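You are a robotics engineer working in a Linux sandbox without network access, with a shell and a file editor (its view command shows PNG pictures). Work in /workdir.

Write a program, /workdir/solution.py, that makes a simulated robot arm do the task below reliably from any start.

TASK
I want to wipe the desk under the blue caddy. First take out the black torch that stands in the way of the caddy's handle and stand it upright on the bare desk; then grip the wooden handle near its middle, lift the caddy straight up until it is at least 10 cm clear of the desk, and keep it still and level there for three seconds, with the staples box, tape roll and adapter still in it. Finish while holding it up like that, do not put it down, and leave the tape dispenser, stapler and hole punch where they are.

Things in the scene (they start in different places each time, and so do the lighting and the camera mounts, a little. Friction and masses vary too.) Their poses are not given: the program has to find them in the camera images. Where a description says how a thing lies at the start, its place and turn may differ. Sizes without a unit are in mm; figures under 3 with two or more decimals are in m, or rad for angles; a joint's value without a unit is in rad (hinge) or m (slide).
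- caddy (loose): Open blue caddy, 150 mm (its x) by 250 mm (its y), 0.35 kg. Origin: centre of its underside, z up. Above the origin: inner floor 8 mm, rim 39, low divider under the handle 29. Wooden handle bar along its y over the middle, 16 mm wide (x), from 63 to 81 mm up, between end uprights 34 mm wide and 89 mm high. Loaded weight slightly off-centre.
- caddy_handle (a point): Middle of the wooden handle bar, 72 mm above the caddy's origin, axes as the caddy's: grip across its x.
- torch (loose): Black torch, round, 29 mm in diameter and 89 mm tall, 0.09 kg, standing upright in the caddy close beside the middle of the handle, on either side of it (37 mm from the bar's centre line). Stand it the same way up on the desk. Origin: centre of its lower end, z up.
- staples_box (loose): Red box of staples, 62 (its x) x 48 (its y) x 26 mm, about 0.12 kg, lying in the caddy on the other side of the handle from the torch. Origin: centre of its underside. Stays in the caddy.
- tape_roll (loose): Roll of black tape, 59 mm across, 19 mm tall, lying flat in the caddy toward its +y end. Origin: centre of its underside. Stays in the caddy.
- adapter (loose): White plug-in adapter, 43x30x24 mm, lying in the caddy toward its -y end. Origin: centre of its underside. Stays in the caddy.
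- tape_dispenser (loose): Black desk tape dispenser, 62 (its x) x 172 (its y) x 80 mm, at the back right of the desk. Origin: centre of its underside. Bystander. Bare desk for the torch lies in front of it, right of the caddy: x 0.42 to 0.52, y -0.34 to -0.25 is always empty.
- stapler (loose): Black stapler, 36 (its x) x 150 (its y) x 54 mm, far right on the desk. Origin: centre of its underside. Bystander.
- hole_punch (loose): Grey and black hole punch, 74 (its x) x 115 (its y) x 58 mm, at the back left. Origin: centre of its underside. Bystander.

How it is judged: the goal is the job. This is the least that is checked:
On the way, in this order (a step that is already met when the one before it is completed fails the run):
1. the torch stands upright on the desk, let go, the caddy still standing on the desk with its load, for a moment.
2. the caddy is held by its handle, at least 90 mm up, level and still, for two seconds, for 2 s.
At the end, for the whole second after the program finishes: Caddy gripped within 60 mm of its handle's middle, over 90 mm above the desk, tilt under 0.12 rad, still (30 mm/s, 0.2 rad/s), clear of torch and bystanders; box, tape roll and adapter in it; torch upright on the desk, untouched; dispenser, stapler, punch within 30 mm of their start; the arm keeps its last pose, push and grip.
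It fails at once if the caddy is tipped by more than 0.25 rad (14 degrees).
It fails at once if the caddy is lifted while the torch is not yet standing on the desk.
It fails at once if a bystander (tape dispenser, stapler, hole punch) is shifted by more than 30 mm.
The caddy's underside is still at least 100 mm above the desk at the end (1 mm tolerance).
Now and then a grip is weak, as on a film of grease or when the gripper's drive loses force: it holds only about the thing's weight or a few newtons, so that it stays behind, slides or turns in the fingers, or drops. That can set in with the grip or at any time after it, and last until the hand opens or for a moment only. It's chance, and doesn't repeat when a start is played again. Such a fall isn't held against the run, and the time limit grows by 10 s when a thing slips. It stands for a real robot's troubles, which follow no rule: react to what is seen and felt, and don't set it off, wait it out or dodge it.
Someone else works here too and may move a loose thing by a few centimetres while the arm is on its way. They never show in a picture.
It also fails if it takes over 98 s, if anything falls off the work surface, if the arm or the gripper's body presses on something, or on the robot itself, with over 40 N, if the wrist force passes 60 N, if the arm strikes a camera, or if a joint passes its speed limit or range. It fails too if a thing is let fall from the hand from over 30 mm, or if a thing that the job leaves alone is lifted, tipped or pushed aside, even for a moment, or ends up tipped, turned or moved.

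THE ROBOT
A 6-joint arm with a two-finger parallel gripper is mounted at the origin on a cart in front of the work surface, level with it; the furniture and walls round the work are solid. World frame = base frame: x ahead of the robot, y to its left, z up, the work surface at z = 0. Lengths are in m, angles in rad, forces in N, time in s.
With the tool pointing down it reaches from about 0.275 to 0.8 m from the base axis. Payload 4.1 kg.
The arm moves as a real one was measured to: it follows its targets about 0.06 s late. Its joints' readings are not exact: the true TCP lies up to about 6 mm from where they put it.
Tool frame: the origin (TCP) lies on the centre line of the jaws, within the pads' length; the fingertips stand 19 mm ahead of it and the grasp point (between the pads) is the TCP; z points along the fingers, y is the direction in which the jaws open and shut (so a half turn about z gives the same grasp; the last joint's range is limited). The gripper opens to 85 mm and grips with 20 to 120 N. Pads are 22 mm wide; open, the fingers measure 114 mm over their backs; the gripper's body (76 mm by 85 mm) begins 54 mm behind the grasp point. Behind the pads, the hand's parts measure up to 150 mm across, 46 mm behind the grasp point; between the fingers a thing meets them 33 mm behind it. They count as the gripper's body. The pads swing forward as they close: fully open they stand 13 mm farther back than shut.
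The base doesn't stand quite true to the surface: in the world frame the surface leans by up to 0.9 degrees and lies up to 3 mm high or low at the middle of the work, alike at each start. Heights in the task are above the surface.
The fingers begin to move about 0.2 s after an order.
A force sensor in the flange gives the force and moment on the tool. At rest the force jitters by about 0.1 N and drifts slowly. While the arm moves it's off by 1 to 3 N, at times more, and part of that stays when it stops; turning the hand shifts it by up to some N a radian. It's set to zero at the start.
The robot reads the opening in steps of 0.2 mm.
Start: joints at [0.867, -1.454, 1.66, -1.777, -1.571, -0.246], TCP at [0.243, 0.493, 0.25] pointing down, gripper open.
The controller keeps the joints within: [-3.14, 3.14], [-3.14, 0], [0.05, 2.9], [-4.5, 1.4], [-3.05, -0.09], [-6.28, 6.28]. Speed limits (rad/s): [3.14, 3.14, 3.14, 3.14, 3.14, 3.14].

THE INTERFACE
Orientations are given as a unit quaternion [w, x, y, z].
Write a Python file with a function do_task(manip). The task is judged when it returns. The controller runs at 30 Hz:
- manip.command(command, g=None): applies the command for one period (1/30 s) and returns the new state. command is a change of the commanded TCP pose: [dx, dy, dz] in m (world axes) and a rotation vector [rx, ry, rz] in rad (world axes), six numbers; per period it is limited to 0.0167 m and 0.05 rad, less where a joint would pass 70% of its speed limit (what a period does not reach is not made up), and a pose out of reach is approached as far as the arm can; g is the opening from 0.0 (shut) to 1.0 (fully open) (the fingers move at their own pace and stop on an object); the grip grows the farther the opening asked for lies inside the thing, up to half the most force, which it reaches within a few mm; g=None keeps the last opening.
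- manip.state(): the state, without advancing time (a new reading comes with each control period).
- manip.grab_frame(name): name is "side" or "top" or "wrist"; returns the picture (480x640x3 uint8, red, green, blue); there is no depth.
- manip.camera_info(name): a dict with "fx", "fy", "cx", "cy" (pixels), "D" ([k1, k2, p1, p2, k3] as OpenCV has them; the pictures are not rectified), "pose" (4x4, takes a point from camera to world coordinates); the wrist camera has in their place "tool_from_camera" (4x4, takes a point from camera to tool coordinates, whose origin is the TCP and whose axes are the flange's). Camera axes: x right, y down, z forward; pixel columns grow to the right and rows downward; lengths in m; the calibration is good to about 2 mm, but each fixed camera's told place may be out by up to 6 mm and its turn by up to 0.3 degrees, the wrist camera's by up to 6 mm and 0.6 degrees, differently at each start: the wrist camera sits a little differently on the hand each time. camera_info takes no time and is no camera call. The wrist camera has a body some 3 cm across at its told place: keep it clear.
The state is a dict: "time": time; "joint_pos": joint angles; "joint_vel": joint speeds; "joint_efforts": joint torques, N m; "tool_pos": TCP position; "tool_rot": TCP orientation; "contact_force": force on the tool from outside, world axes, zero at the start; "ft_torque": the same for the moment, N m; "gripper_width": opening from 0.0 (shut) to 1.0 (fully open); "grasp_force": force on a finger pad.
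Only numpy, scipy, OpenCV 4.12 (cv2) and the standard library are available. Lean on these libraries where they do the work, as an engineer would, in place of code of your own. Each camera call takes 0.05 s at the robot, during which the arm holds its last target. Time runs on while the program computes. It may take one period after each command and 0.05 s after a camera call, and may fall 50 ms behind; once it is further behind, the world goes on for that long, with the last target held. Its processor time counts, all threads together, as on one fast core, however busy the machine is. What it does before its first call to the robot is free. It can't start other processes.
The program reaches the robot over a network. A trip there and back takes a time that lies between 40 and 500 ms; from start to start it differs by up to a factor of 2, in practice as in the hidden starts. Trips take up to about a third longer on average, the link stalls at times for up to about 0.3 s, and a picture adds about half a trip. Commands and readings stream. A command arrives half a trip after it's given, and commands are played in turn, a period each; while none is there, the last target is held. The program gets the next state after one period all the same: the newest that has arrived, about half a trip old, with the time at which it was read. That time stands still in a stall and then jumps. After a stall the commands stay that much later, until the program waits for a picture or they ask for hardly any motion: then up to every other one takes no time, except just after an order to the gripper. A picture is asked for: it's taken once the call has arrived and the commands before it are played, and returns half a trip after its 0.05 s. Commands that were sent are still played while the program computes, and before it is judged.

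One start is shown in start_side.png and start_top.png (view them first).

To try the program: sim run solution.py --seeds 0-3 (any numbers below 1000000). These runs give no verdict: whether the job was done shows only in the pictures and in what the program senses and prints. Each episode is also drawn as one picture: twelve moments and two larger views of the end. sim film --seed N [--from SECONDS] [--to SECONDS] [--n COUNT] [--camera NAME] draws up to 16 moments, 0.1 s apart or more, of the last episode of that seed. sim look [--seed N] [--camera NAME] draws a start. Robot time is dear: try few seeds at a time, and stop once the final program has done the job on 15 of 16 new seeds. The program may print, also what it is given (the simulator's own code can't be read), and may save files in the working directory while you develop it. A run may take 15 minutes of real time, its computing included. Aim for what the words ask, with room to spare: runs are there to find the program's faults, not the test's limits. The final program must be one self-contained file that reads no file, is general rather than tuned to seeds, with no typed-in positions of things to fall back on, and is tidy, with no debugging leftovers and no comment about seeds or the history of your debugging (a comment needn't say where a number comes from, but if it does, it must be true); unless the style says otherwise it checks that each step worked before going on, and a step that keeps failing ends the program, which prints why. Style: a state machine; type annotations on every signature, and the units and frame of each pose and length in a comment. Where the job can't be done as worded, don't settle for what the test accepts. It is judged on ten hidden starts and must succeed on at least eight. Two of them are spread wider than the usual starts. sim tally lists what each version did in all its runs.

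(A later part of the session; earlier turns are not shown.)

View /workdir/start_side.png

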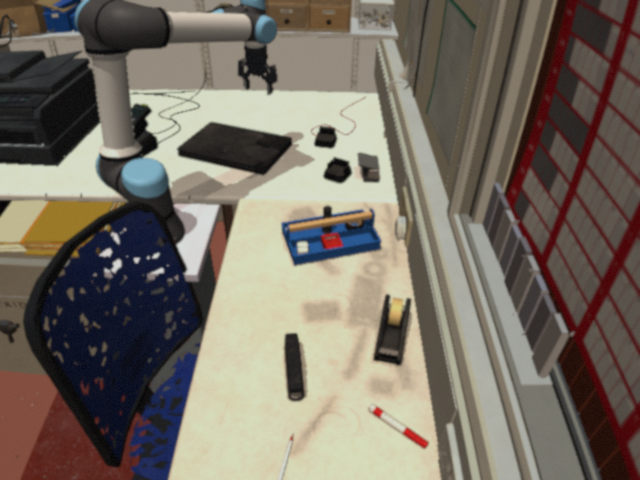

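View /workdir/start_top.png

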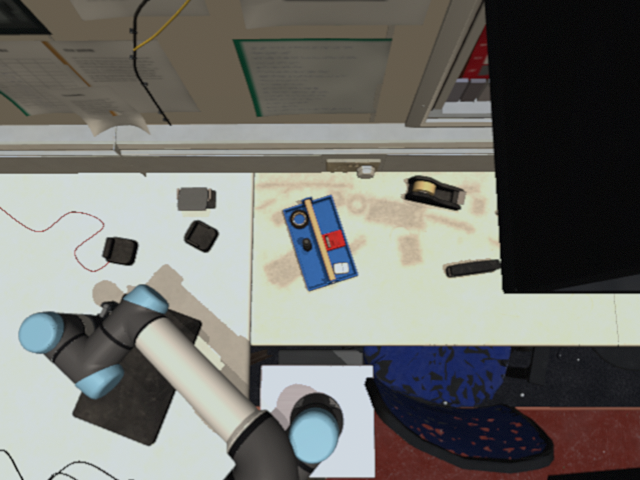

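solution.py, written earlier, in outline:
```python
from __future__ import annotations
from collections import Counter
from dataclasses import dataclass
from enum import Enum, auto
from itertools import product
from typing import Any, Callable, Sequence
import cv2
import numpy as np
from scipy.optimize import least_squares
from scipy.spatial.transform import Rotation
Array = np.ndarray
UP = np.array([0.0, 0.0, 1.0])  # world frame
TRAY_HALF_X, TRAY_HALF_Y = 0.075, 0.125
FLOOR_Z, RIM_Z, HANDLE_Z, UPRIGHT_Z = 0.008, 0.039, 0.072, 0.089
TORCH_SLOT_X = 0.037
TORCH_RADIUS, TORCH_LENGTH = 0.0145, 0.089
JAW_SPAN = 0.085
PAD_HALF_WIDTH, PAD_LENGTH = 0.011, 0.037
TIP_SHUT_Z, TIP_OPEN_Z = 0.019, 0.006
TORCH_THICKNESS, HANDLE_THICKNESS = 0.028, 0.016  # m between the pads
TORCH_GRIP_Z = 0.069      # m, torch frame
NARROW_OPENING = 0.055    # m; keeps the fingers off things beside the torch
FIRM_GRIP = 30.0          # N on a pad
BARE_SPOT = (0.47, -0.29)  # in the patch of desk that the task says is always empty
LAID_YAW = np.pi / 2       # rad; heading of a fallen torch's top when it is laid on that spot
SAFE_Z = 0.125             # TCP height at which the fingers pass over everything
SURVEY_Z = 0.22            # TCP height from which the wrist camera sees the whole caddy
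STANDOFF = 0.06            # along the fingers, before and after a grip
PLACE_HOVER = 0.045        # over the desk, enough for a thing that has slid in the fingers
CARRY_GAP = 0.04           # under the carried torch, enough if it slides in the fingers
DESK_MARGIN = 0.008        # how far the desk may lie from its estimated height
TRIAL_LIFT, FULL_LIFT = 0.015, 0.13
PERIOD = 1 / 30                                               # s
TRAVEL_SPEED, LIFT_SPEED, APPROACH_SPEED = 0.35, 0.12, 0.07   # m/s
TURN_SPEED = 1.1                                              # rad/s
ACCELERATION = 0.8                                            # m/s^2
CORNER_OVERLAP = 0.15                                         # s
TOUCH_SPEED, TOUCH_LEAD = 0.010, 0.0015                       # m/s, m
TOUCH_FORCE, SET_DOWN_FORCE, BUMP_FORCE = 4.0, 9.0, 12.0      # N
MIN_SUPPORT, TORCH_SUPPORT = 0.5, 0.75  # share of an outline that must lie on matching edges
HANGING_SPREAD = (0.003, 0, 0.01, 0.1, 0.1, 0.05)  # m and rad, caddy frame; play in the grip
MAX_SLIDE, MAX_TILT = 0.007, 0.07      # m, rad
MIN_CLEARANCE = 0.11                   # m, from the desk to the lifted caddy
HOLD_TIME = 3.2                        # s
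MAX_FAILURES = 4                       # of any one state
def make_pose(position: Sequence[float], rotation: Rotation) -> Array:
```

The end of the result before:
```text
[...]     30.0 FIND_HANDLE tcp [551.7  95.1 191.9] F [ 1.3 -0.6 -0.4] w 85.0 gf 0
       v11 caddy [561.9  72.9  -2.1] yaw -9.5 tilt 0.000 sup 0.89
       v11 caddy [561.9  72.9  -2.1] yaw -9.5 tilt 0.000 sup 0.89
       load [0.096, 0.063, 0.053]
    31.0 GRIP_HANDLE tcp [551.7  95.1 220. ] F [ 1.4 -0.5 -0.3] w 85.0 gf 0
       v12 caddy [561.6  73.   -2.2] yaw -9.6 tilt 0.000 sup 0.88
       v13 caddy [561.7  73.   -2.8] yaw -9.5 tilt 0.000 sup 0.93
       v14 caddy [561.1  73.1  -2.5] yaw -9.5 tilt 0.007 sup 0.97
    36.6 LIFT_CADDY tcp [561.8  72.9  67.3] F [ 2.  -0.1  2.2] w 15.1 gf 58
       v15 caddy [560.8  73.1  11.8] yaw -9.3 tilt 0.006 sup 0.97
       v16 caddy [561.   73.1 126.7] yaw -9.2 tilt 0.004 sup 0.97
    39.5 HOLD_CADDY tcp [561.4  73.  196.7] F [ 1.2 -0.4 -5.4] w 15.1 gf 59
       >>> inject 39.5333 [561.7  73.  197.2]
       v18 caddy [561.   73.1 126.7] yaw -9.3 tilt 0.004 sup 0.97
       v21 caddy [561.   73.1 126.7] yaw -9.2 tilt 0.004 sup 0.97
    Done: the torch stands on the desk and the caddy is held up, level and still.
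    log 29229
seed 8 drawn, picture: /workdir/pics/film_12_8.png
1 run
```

```bash
cd /workdir; (cat solution.py hooks.py; cat <<'E'
_h=Job.hanging_caddy; _n=[0]
def hc(self):
    r=_h(self); _n[0]+=1
    return None if _n[0] in (1,5) else r
Job.hanging_caddy=hc
E
) > devA.py; sim run devA.py --seeds 9 | tail -n +22
(cat solution.py hooks.py; echo VERB=False) > dev.py; sim run dev.py --seeds 10-17
```

```text
       v5 torch [ 456.5 -296.9   11.7] yaw 33.7 tilt 1.571 sup 0.43
       v5 torch [ 504.7 -264.7   11.7] yaw -159.1 tilt 1.571 sup 0.31
       v5 torch [ 436.3 -317.9   11.7] yaw 45.0 tilt 1.571 sup 0.33
    21.2 FIND_HANDLE tcp [ 470. -290.  127.] F [-4.7  2.  -0.7] w 85.0 gf 0
       v6 caddy [502.3 -92.1  -2.7] yaw -132.9 tilt 0.000 sup 0.92
       v6 caddy [502.3 -92.1  -2.7] yaw -132.9 tilt 0.000 sup 0.92
       load [0.085, 0.174, 0.153]
    24.3 GRIP_HANDLE tcp [501.1 -91.8 220. ] F [-4.1 -2.1 -0.3] w 85.0 gf 0
       v7 caddy [502.2 -91.7  -2.5] yaw -133.0 tilt 0.000 sup 0.92
       v8 caddy [502.3 -91.6  -2.6] yaw -133.1 tilt 0.000 sup 0.90
       v9 caddy [502.  -92.   -2.5] yaw -132.9 tilt 0.006 sup 0.90
    30.7 LIFT_CADDY tcp [502.4 -91.6  67.6] F [-4.4 -0.9  2.2] w 15.1 gf 59
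       v10 caddy [501.6 -91.6  11.9] yaw -133.0 tilt 0.004 sup 0.90
    31.7 s, LIFT_CADDY: the caddy slipped; next SET_CADDY_DOWN
    31.7 SET_CADDY_DOWN tcp [502.  -91.5  82. ] F [-4.4 -1.5 -6.2] w 15.1 gf 59
       v11 caddy [501.7 -91.6  11.9] yaw -133.0 tilt 0.004 sup 0.88
       v11 caddy [503.4 -89.8  17.5] yaw -132.9 tilt 0.043 sup 0.58
       v11 caddy [495.7 -98.1  -4.3] yaw -133.3 tilt 0.157 sup 0.55
    35.0 FIND_HANDLE tcp [502.4 -91.6  67.5] F [-4.1 -1.7 -0.2] w 84.7 gf 0
       v12 caddy [502.  -91.9  -2.7] yaw -133.1 tilt 0.000 sup 0.92
       v12 caddy [502.  -91.9  -2.7] yaw -133.1 tilt 0.000 sup 0.92
       load [0.083, 0.174, 0.155]
    37.0 GRIP_HANDLE tcp [502.3 -91.6 220. ] F [-4.1 -1.6 -0.5] w 85.0 gf 0
       v13 caddy [501.9 -91.7  -2.5] yaw -133.1 tilt 0.000 sup 0.91
       v14 caddy [502.1 -91.5  -2.5] yaw -133.3 tilt 0.000 sup 0.90
       v15 caddy [501.8 -91.8  -2.5] yaw -133.1 tilt 0.006 sup 0.91
    43.4 LIFT_CADDY tcp [502.2 -91.5  67.6] F [-4.6 -0.9  2.4] w 15.1 gf 59
       v16 caddy [501.4 -91.5  11.9] yaw -133.2 tilt 0.005 sup 0.90
       v17 caddy [501.5 -91.5 126.8] yaw -133.2 tilt 0.005 sup 0.88
    46.6 HOLD_CADDY tcp [501.8 -91.4 197. ] F [-4.2 -1.1 -6.4] w 15.1 gf 59
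       v18 caddy [501.5 -91.5 126.9] yaw -133.2 tilt 0.005 sup 0.86
    48.0 s, HOLD_CADDY: the caddy slipped; next SET_CADDY_DOWN
    48.0 SET_CADDY_DOWN tcp [501.8 -91.3 197. ] F [-4.1 -1.3 -6.3] w 15.1 gf 59
       v20 caddy [501.4 -91.5  41.9] yaw -133.2 tilt 0.004 sup 0.90
       v20 caddy [503.3 -89.6  47.7] yaw -133.0 tilt 0.046 sup 0.57
       v20 caddy [ 492.  -101.6   11.9] yaw -130.2 tilt 0.319 sup 0.23
    53.0 FIND_HANDLE tcp [502.1 -91.5  67.5] F [-4.4 -2.   0.1] w 83.9 gf 0
       v21 caddy [501.7 -91.8  -2.7] yaw -133.2 tilt 0.000 sup 0.92
       v21 caddy [501.7 -91.8  -2.7] yaw -133.2 tilt 0.000 sup 0.92
       load [0.083, 0.174, 0.155]
    55.0 GRIP_HANDLE tcp [502.1 -91.5 220. ] F [-4.1 -1.7 -0.6] w 85.0 gf 0
       v22 caddy [501.7 -91.5  -2.5] yaw -133.2 tilt 0.000 sup 0.92
       v23 caddy [501.9 -91.3  -2.5] yaw -133.4 tilt 0.000 sup 0.89
       v24 caddy [501.6 -91.6  -2.5] yaw -133.2 tilt 0.006 sup 0.88
    61.4 LIFT_CADDY tcp [501.9 -91.3  67.6] F [-4.5 -0.6  2.3] w 15.1 gf 59
       v25 caddy [501.2 -91.3  11.8] yaw -133.3 tilt 0.005 sup 0.88
       v26 caddy [501.2 -91.4 126.8] yaw -133.3 tilt 0.005 sup 0.90
    64.7 HOLD_CADDY tcp [501.6 -91.2 197. ] F [-4.3 -1.6 -6.7] w 15.1 gf 59
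       v27 caddy [501.2 -91.4 126.8] yaw -133.3 tilt 0.005 sup 0.90
       v30 caddy [501.2 -91.4 126.8] yaw -133.3 tilt 0.005 sup 0.87
    Done: the torch stands on the desk and the caddy is held up, level and still.
    log 28010
seed 9 drawn, picture: /workdir/pics/film_13_9.png
1 run
seed 10: ran (36.93 s, 0.75 s of it while the program computed)
  peaks (forces smoothed over 0.04 s; joint_speed as a share of its limit): {'wrist_N': 18.36, 'joint_speed': 0.54}
  printed:
       load [0.099, 0.061, 0.072]
    Done: the torch stands on the desk and the caddy is held up, level and still.
    log 43081
seed 11: ran (40.24 s, 0.78 s of it while the program computed)
  peaks (forces smoothed over 0.04 s; joint_speed as a share of its limit): {'wrist_N': 18.21, 'joint_speed': 0.25}
  printed:
       load [0.088, 0.061, 0.081]
    Done: the torch stands on the desk and the caddy is held up, level and still.
    log 31080
seed 12: ran (38.85 s, 0.76 s of it while the program computed)
  peaks (forces smoothed over 0.04 s; joint_speed as a share of its limit): {'wrist_N': 18.02, 'joint_speed': 0.25}
  printed:
       load [0.087, 0.067, 0.077]
    Done: the torch stands on the desk and the caddy is held up, level and still.
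    log 35052
seed 13: ran (46.63 s, 1.02 s of it while the program computed)
  peaks (forces smoothed over 0.04 s; joint_speed as a share of its limit): {'wrist_N': 17.24, 'joint_speed': 0.54}
  printed:
    11.0 s, GRIP_TORCH: the torch is not held firmly; next FIND_TORCH
       load [0.092, 0.068, 0.096]
    Done: the torch stands on the desk and the caddy is held up, level and still.
    log 54002
seed 14: ran (39.41 s, 0.82 s of it while the program computed)
  peaks (forces smoothed over 0.04 s; joint_speed as a share of its limit): {'wrist_N': 18.31, 'joint_speed': 0.56}
  printed:
       load [0.092, 0.15, 0.154]
    Done: the torch stands on the desk and the caddy is held up, level and still.
    log 29908
seed 15: ran (35.22 s, 0.78 s of it while the program computed)
  peaks (forces smoothed over 0.04 s; joint_speed as a share of its limit): {'wrist_N': 15.36, 'joint_speed': 0.55}
  printed:
       load [0.096, 0.16, 0.107]
    Done: the torch stands on the desk and the caddy is held up, level and still.
    log 33663
seed 16: ran (35.25 s, 0.74 s of it while the program computed)
  peaks (forces smoothed over 0.04 s; joint_speed as a share of its limit): {'wrist_N': 16.43, 'joint_speed': 0.57}
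  printed:
       load [0.091, 0.138, 0.135]
    Done: the torch stands on the desk and the caddy is held up, level and still.
    log 27910
seed 17: ran (40.02 s, 0.66 s of it while the program computed)
  peaks (forces smoothed over 0.04 s; joint_speed as a share of its limit): {'wrist_N': 17.7, 'joint_speed': 0.58}
  printed:
       load [0.096, 0.065, 0.073]
    Done: the torch stands on the desk and the caddy is held up, level and still.
    log 50806
seed 10 drawn, picture: /workdir/pics/film_21_10.png
seed 11 drawn, picture: /workdir/pics/film_21_11.png
seed 12 drawn, picture: /workdir/pics/film_21_12.png
seed 13 drawn, picture: /workdir/pics/film_21_13.png
seed 14 drawn, picture: /workdir/pics/film_21_14.png
seed 15 drawn, picture: /workdir/pics/film_21_15.png
seed 16 drawn, picture: /workdir/pics/film_21_16.png
seed 17 drawn, picture: /workdir/pics/film_21_17.png
8 run
```

```bash
cd /workdir; cat > t4.py <<'E'
import pickle,sys
from solution import *
out=[[],[]]
for k in sys.argv[1:]:
    L=pickle.load(open(f'd/r{k}.pkl','rb')); r=[v for v in L['views'] if v['st']=='FIND_TORCH'][0]
    c=classify(r['im']); out[0].append(r['im'][...,::-1]); out[1].append((np.dstack([c['blue'],c['dark'],c['red']])*255).astype(np.uint8))
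    im=cv2.GaussianBlur(r['im'],(3,3),0).astype(float); b=(im[...,2]-im[...,0])/(im[...,2]+im[...,0]+20)
    v=View(r['im'],L['info'],r['pose']); m=v.silhouette(transform(r['fits'][0][1],TRAY.vertices)); print(k,np.histogram(b[m],np.arange(-.2,.6,.05))[0], np.percentile(b[~m],[50,95,99.5]))
cv2.imwrite('d/m.png',np.vstack([np.hstack(o) for o in out]))
E
python3 t4.py 28010 29908 27910;  python3 -c "
import pickle,numpy as np
np.set_printoptions(precision=1,suppress=True,linewidth=200,threshold=99999)
T=np.array(pickle.load(open('d/r54002.pkl','rb'))['trace'])
m=(T[:,0]>8.5)&(T[:,0]<11.2); print((T[m][:,[0,3,6,7,8,9,10,11]]*[10,1e3,1e3,1,1,1,1e3,1])[::3])"
```

View /workdir/d/m.png

```text
28010 [  936  1391  2153  1345  2086  4359  4274  2772  5926  9457 12664  5141
  1201     0     0] [-0.08203991  0.          0.07887141]
29908 [  796   438  2645  1665  1831  1250  2106  3572  7849 11163 11471  6990
   110     1     0] [-0.08695652  0.          0.1400897 ]
27910 [ 1161   678  1812  2025  1131  2958  3295  2035  2486  5562 10559 11215
  8204    66     0] [-0.08131868 -0.01538462  0.2       ]
[[ 88.5  74.8  74.8   2.2  -2.7   0.5  85.    0. ]
 [ 89.7  74.8  74.8   1.9  -2.6   0.7  85.    0. ]
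 [ 90.7  74.8  74.8   2.   -2.9   0.3  85.    0. ]
 [ 91.8  74.8  74.8   1.9  -2.6   0.5  85.    0. ]
 [ 92.7  74.8  74.8   2.   -2.8   0.5  85.    0. ]
 [ 93.8  74.8  74.8   2.2  -2.7   0.4  85.    0. ]
 [ 94.3  74.8  74.8   2.   -3.    0.3  85.    0. ]
 [ 95.7  74.8  74.8   2.   -3.    0.2  81.6   0. ]
 [ 96.5  74.8  74.8   2.1  -2.7   0.3  70.6   0. ]
 [ 97.5  74.8  74.8   2.1  -2.7   0.5  56.3   0. ]
 [ 98.8  74.8  74.8   2.1  -2.9   0.6  37.3   0. ]
 [ 99.7  74.8  75.    1.4  -2.7   3.5  27.6  58.7]
 [100.7  74.8  75.    1.4  -2.6   3.7  27.6  58.7]
 [101.6  74.8  75.    2.   -3.1   1.5  27.6  58.9]
 [102.7  74.8  74.9   1.9  -2.5   0.1  28.6  10.6]
 [103.6  74.8  74.8   1.8  -2.6   0.4  28.7   5.7]
 [104.7  74.8  74.8   1.7  -2.5   0.4  28.7   5.6]
 [105.8  74.8  74.9   1.9  -2.6   0.3  28.7   5.6]
 [106.8  74.8  74.8   1.9  -2.7   0.6  28.7   5.6]
 [107.5  74.8  74.8   2.   -2.7   0.6  28.7   5.6]
 [108.6  74.8  74.8   2.   -2.5   0.3  38.5   0. ]
 [109.7  74.8  74.8   2.1  -2.4   0.2  54.    0. ]
 [110.5  78.7  74.8   1.8  -2.5   0.1  55.    0. ]
 [111.7  89.2  74.8   2.   -2.5   0.2  55.    0. ]]
```

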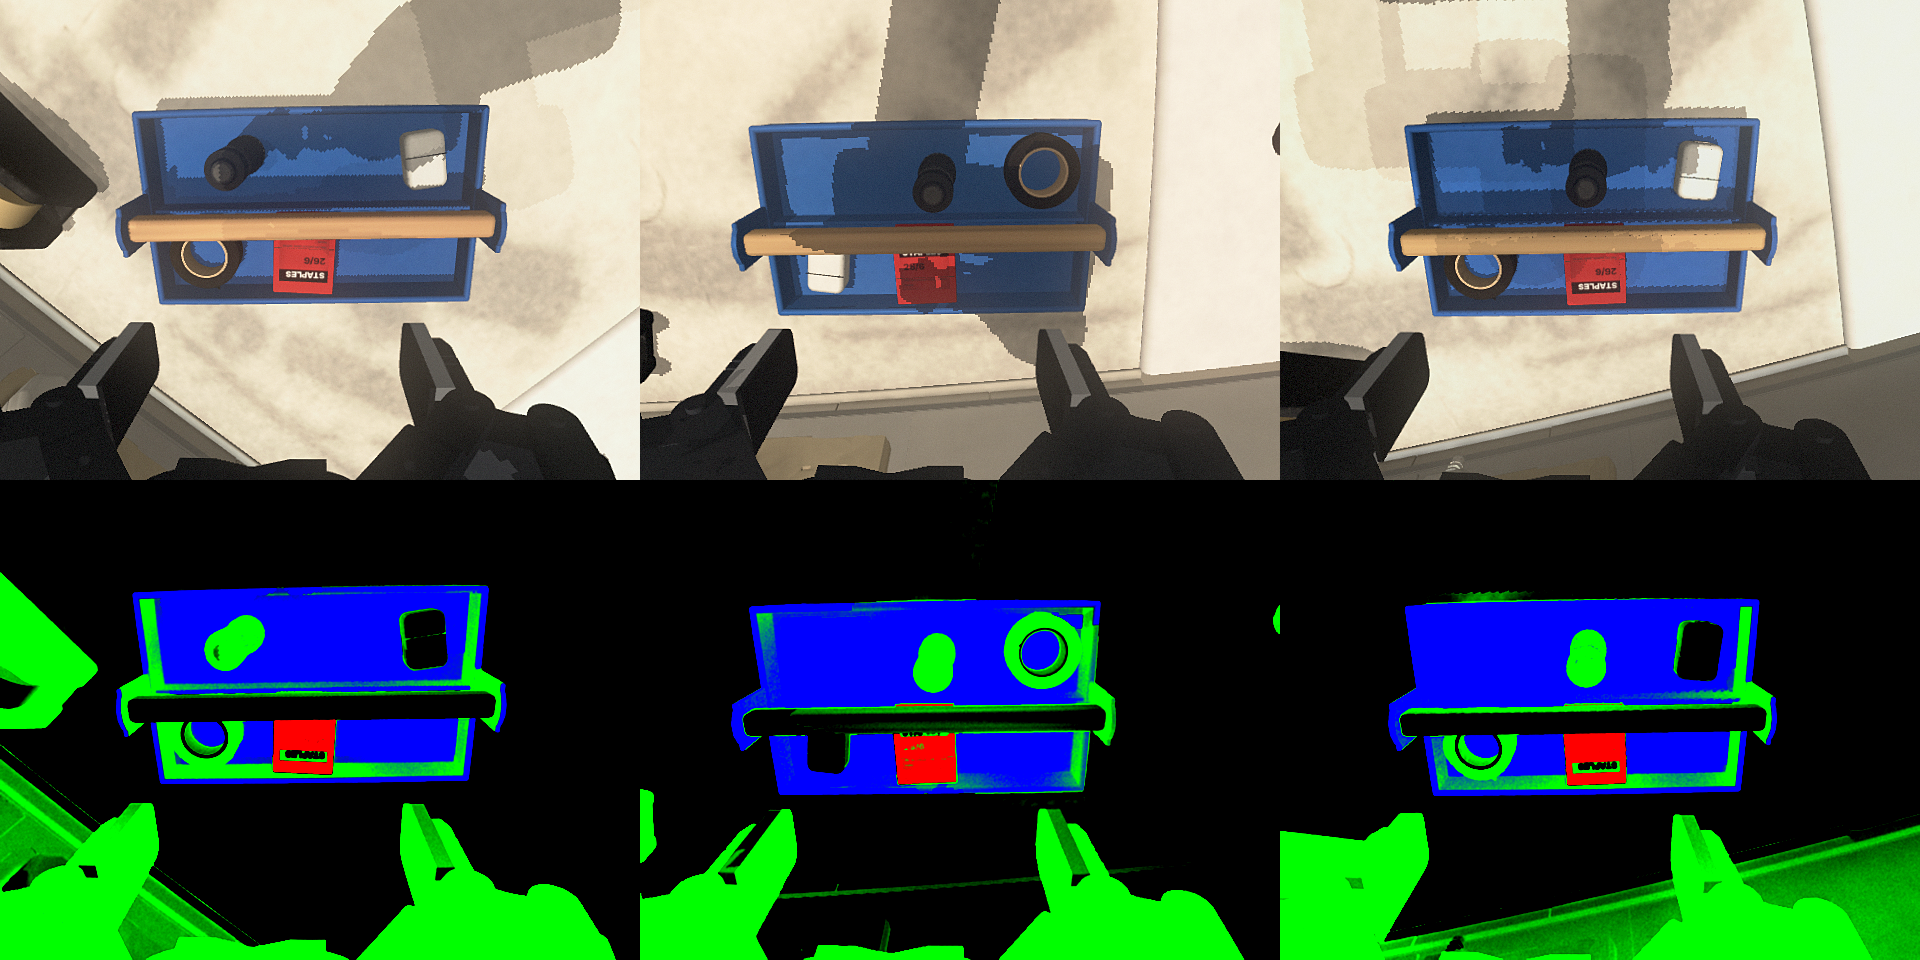

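```bash
cd /workdir; cat > t5.py <<'E'
import pickle,glob
from solution import *
np.set_printoptions(precision=2,suppress=True)
for f in sorted(glob.glob('d/r*.pkl')):
    L=pickle.load(open(f,'rb')); r=[v for v in L['views'] if v['st']=='FIND_TORCH'][0]
    im=cv2.GaussianBlur(r['im'],(3,3),0).astype(float); b=(im[...,2]-im[...,0])/(im[...,2]+im[...,0]+20); val=im.max(2)/np.percentile(im.max(2),95)
    v=View(r['im'],L['info'],r['pose']); C=r['fits'][0][1]; T=max([x for x in r['fits'] if x[0]=='torch'],key=lambda x:x[2])
    m=v.silhouette(transform(C,TRAY.vertices*[1.1,1.2,1])); t=v.silhouette(transform(T[1],cylinder(.009,0,.08)))
    ring=v.silhouette(transform(T[1],cylinder(.021,0,.08)))&~v.silhouette(transform(T[1],cylinder(.017,0,.085)))
    rim=v.silhouette(transform(C,box((-.074,.074),(-.124,.124),(.038,))))&~v.silhouette(transform(C,box((-.072,.072),(-.122,.122),(.038,))))
    ti=cv2.GaussianBlur(L['top'],(3,3),0).astype(float); tb=(ti[...,2]-ti[...,0])/(ti[...,2]+ti[...,0]+20)
    print(f[3:8],'torch',np.percentile(b[t],[50,95]),np.percentile(val[t],[50,98]),'ring',np.percentile(b[ring],[5,25]),'rim',np.percentile(b[rim],[15,50]),'out',np.percentile(b[:300][~m[:300]],[50,99]),'topdesk',np.percentile(tb[290:330,380:440],50).round(2),(np.linalg.inv(C)@T[1])[:2,3]*1e3,C[:2,3]*1e3,L['views'][0]['fits'][0][2].__round__(2))
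E
python3 t5.py
```

```text
27910 torch [0.04 0.1 ] [0.16 0.24] ring [0.22 0.33] rim [0.28 0.33] out [-0.07 -0.02] topdesk -0.03 [-38.6   3.9] [553.28  -6.83] 0.78
28010 torch [0.05 0.09] [0.22 0.43] ring [0.25 0.28] rim [0.18 0.29] out [-0.09 -0.05] topdesk -0.05 [40.47 51.1 ] [501.1  -91.82] 0.75
29229 torch [-0.1  -0.05] [0.23 0.47] ring [0.35 0.38] rim [0.35 0.39] out [-0.1  0. ] topdesk -0.02 [-36.97  -2.09] [552.66  96.39] 0.78
29908 torch [0.02 0.06] [0.16 0.23] ring [0.27 0.31] rim [0.15 0.25] out [-0.08 -0.05] topdesk -0.1 [-35.74   8.44] [570.46   6.96] 0.75
30434 torch [-0.08 -0.04] [0.22 0.42] ring [0.41 0.42] rim [0.39 0.42] out [-0.1  -0.01] topdesk -0.02 [41.6  16.67] [512.09 181.14] 0.72
31080 torch [-0.06 -0.03] [0.22 0.39] ring [0.39 0.4 ] rim [0.4  0.42] out [-0.09 -0.02] topdesk -0.09 [37.47 -6.  ] [535.47 -21.03] 0.75
33663 torch [0.01 0.1 ] [0.22 0.44] ring [0.31 0.34] rim [0.24 0.31] out [-0.05  0.02] topdesk -0.01 [-43.99  -0.69] [519.43 107.53] 0.76
35052 torch [-0.04  0.  ] [0.2  0.42] ring [0.37 0.43] rim [0.41 0.44] out [-0.07 -0.03] topdesk -0.05 [37.02 -2.88] [523.47 118.46] 0.68
38223 torch [-0.05 -0.01] [0.21 0.42] ring [0.39 0.43] rim [0.42 0.44] out [-0.05 -0.  ] topdesk 0.0 [37.8  -5.87] [452.13  14.91] 0.74
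40118 torch [-0.06 -0.02] [0.19 0.43] ring [0.36 0.38] rim [0.4  0.43] out [-0.09 -0.02] topdesk -0.09 [41.12 13.03] [485.38  63.52] 0.74
43081 torch [-0.08 -0.04] [0.2  0.42] ring [0.37 0.38] rim [0.37 0.39] out [-0.11 -0.06] topdesk -0.1 [-36.81  -4.55] [451.68 -12.06] 0.75
50806 torch [-0.08 -0.03] [0.13 0.23] ring [0.35 0.36] rim [0.33 0.39] out [-0.1  -0.06] topdesk -0.11 [-43.35  -8.45] [476.77  23.87] 0.78
53571 torch [-0.02  0.04] [0.25 0.42] ring [0.19 0.27] rim [0.22 0.29] out [-0.12 -0.07] topdesk -0.12 [36.88  1.8 ] [537.14 107.07] 0.77
54002 torch [0.01 0.05] [0.14 0.2 ] ring [0.33 0.34] rim [0.23 0.34] out [-0.06 -0.03] topdesk -0.08 [-42.39  -0.02] [486.85  15.59] 0.74
54860 torch [-0.05 -0.01] [0.13 0.25] ring [0.37 0.39] rim [0.4  0.43] out [-0.07 -0.03] topdesk -0.04 [-36.52   6.88] [498.98  60.57] 0.74
55319 torch [-0.06 -0.03] [0.24 0.47] ring [0.36 0.38] rim [0.38 0.43] out [-0.08 -0.04] topdesk -0.08 [-42.     9.17] [530.97  58.34] 0.75
55729 torch [0.01 0.08] [0.22 0.4 ] ring [0.37 0.41] rim [0.34 0.38] out [-0.06  0.  ] topdesk -0.0 [-37.55  -0.63] [524.09  22.97] 0.72
```

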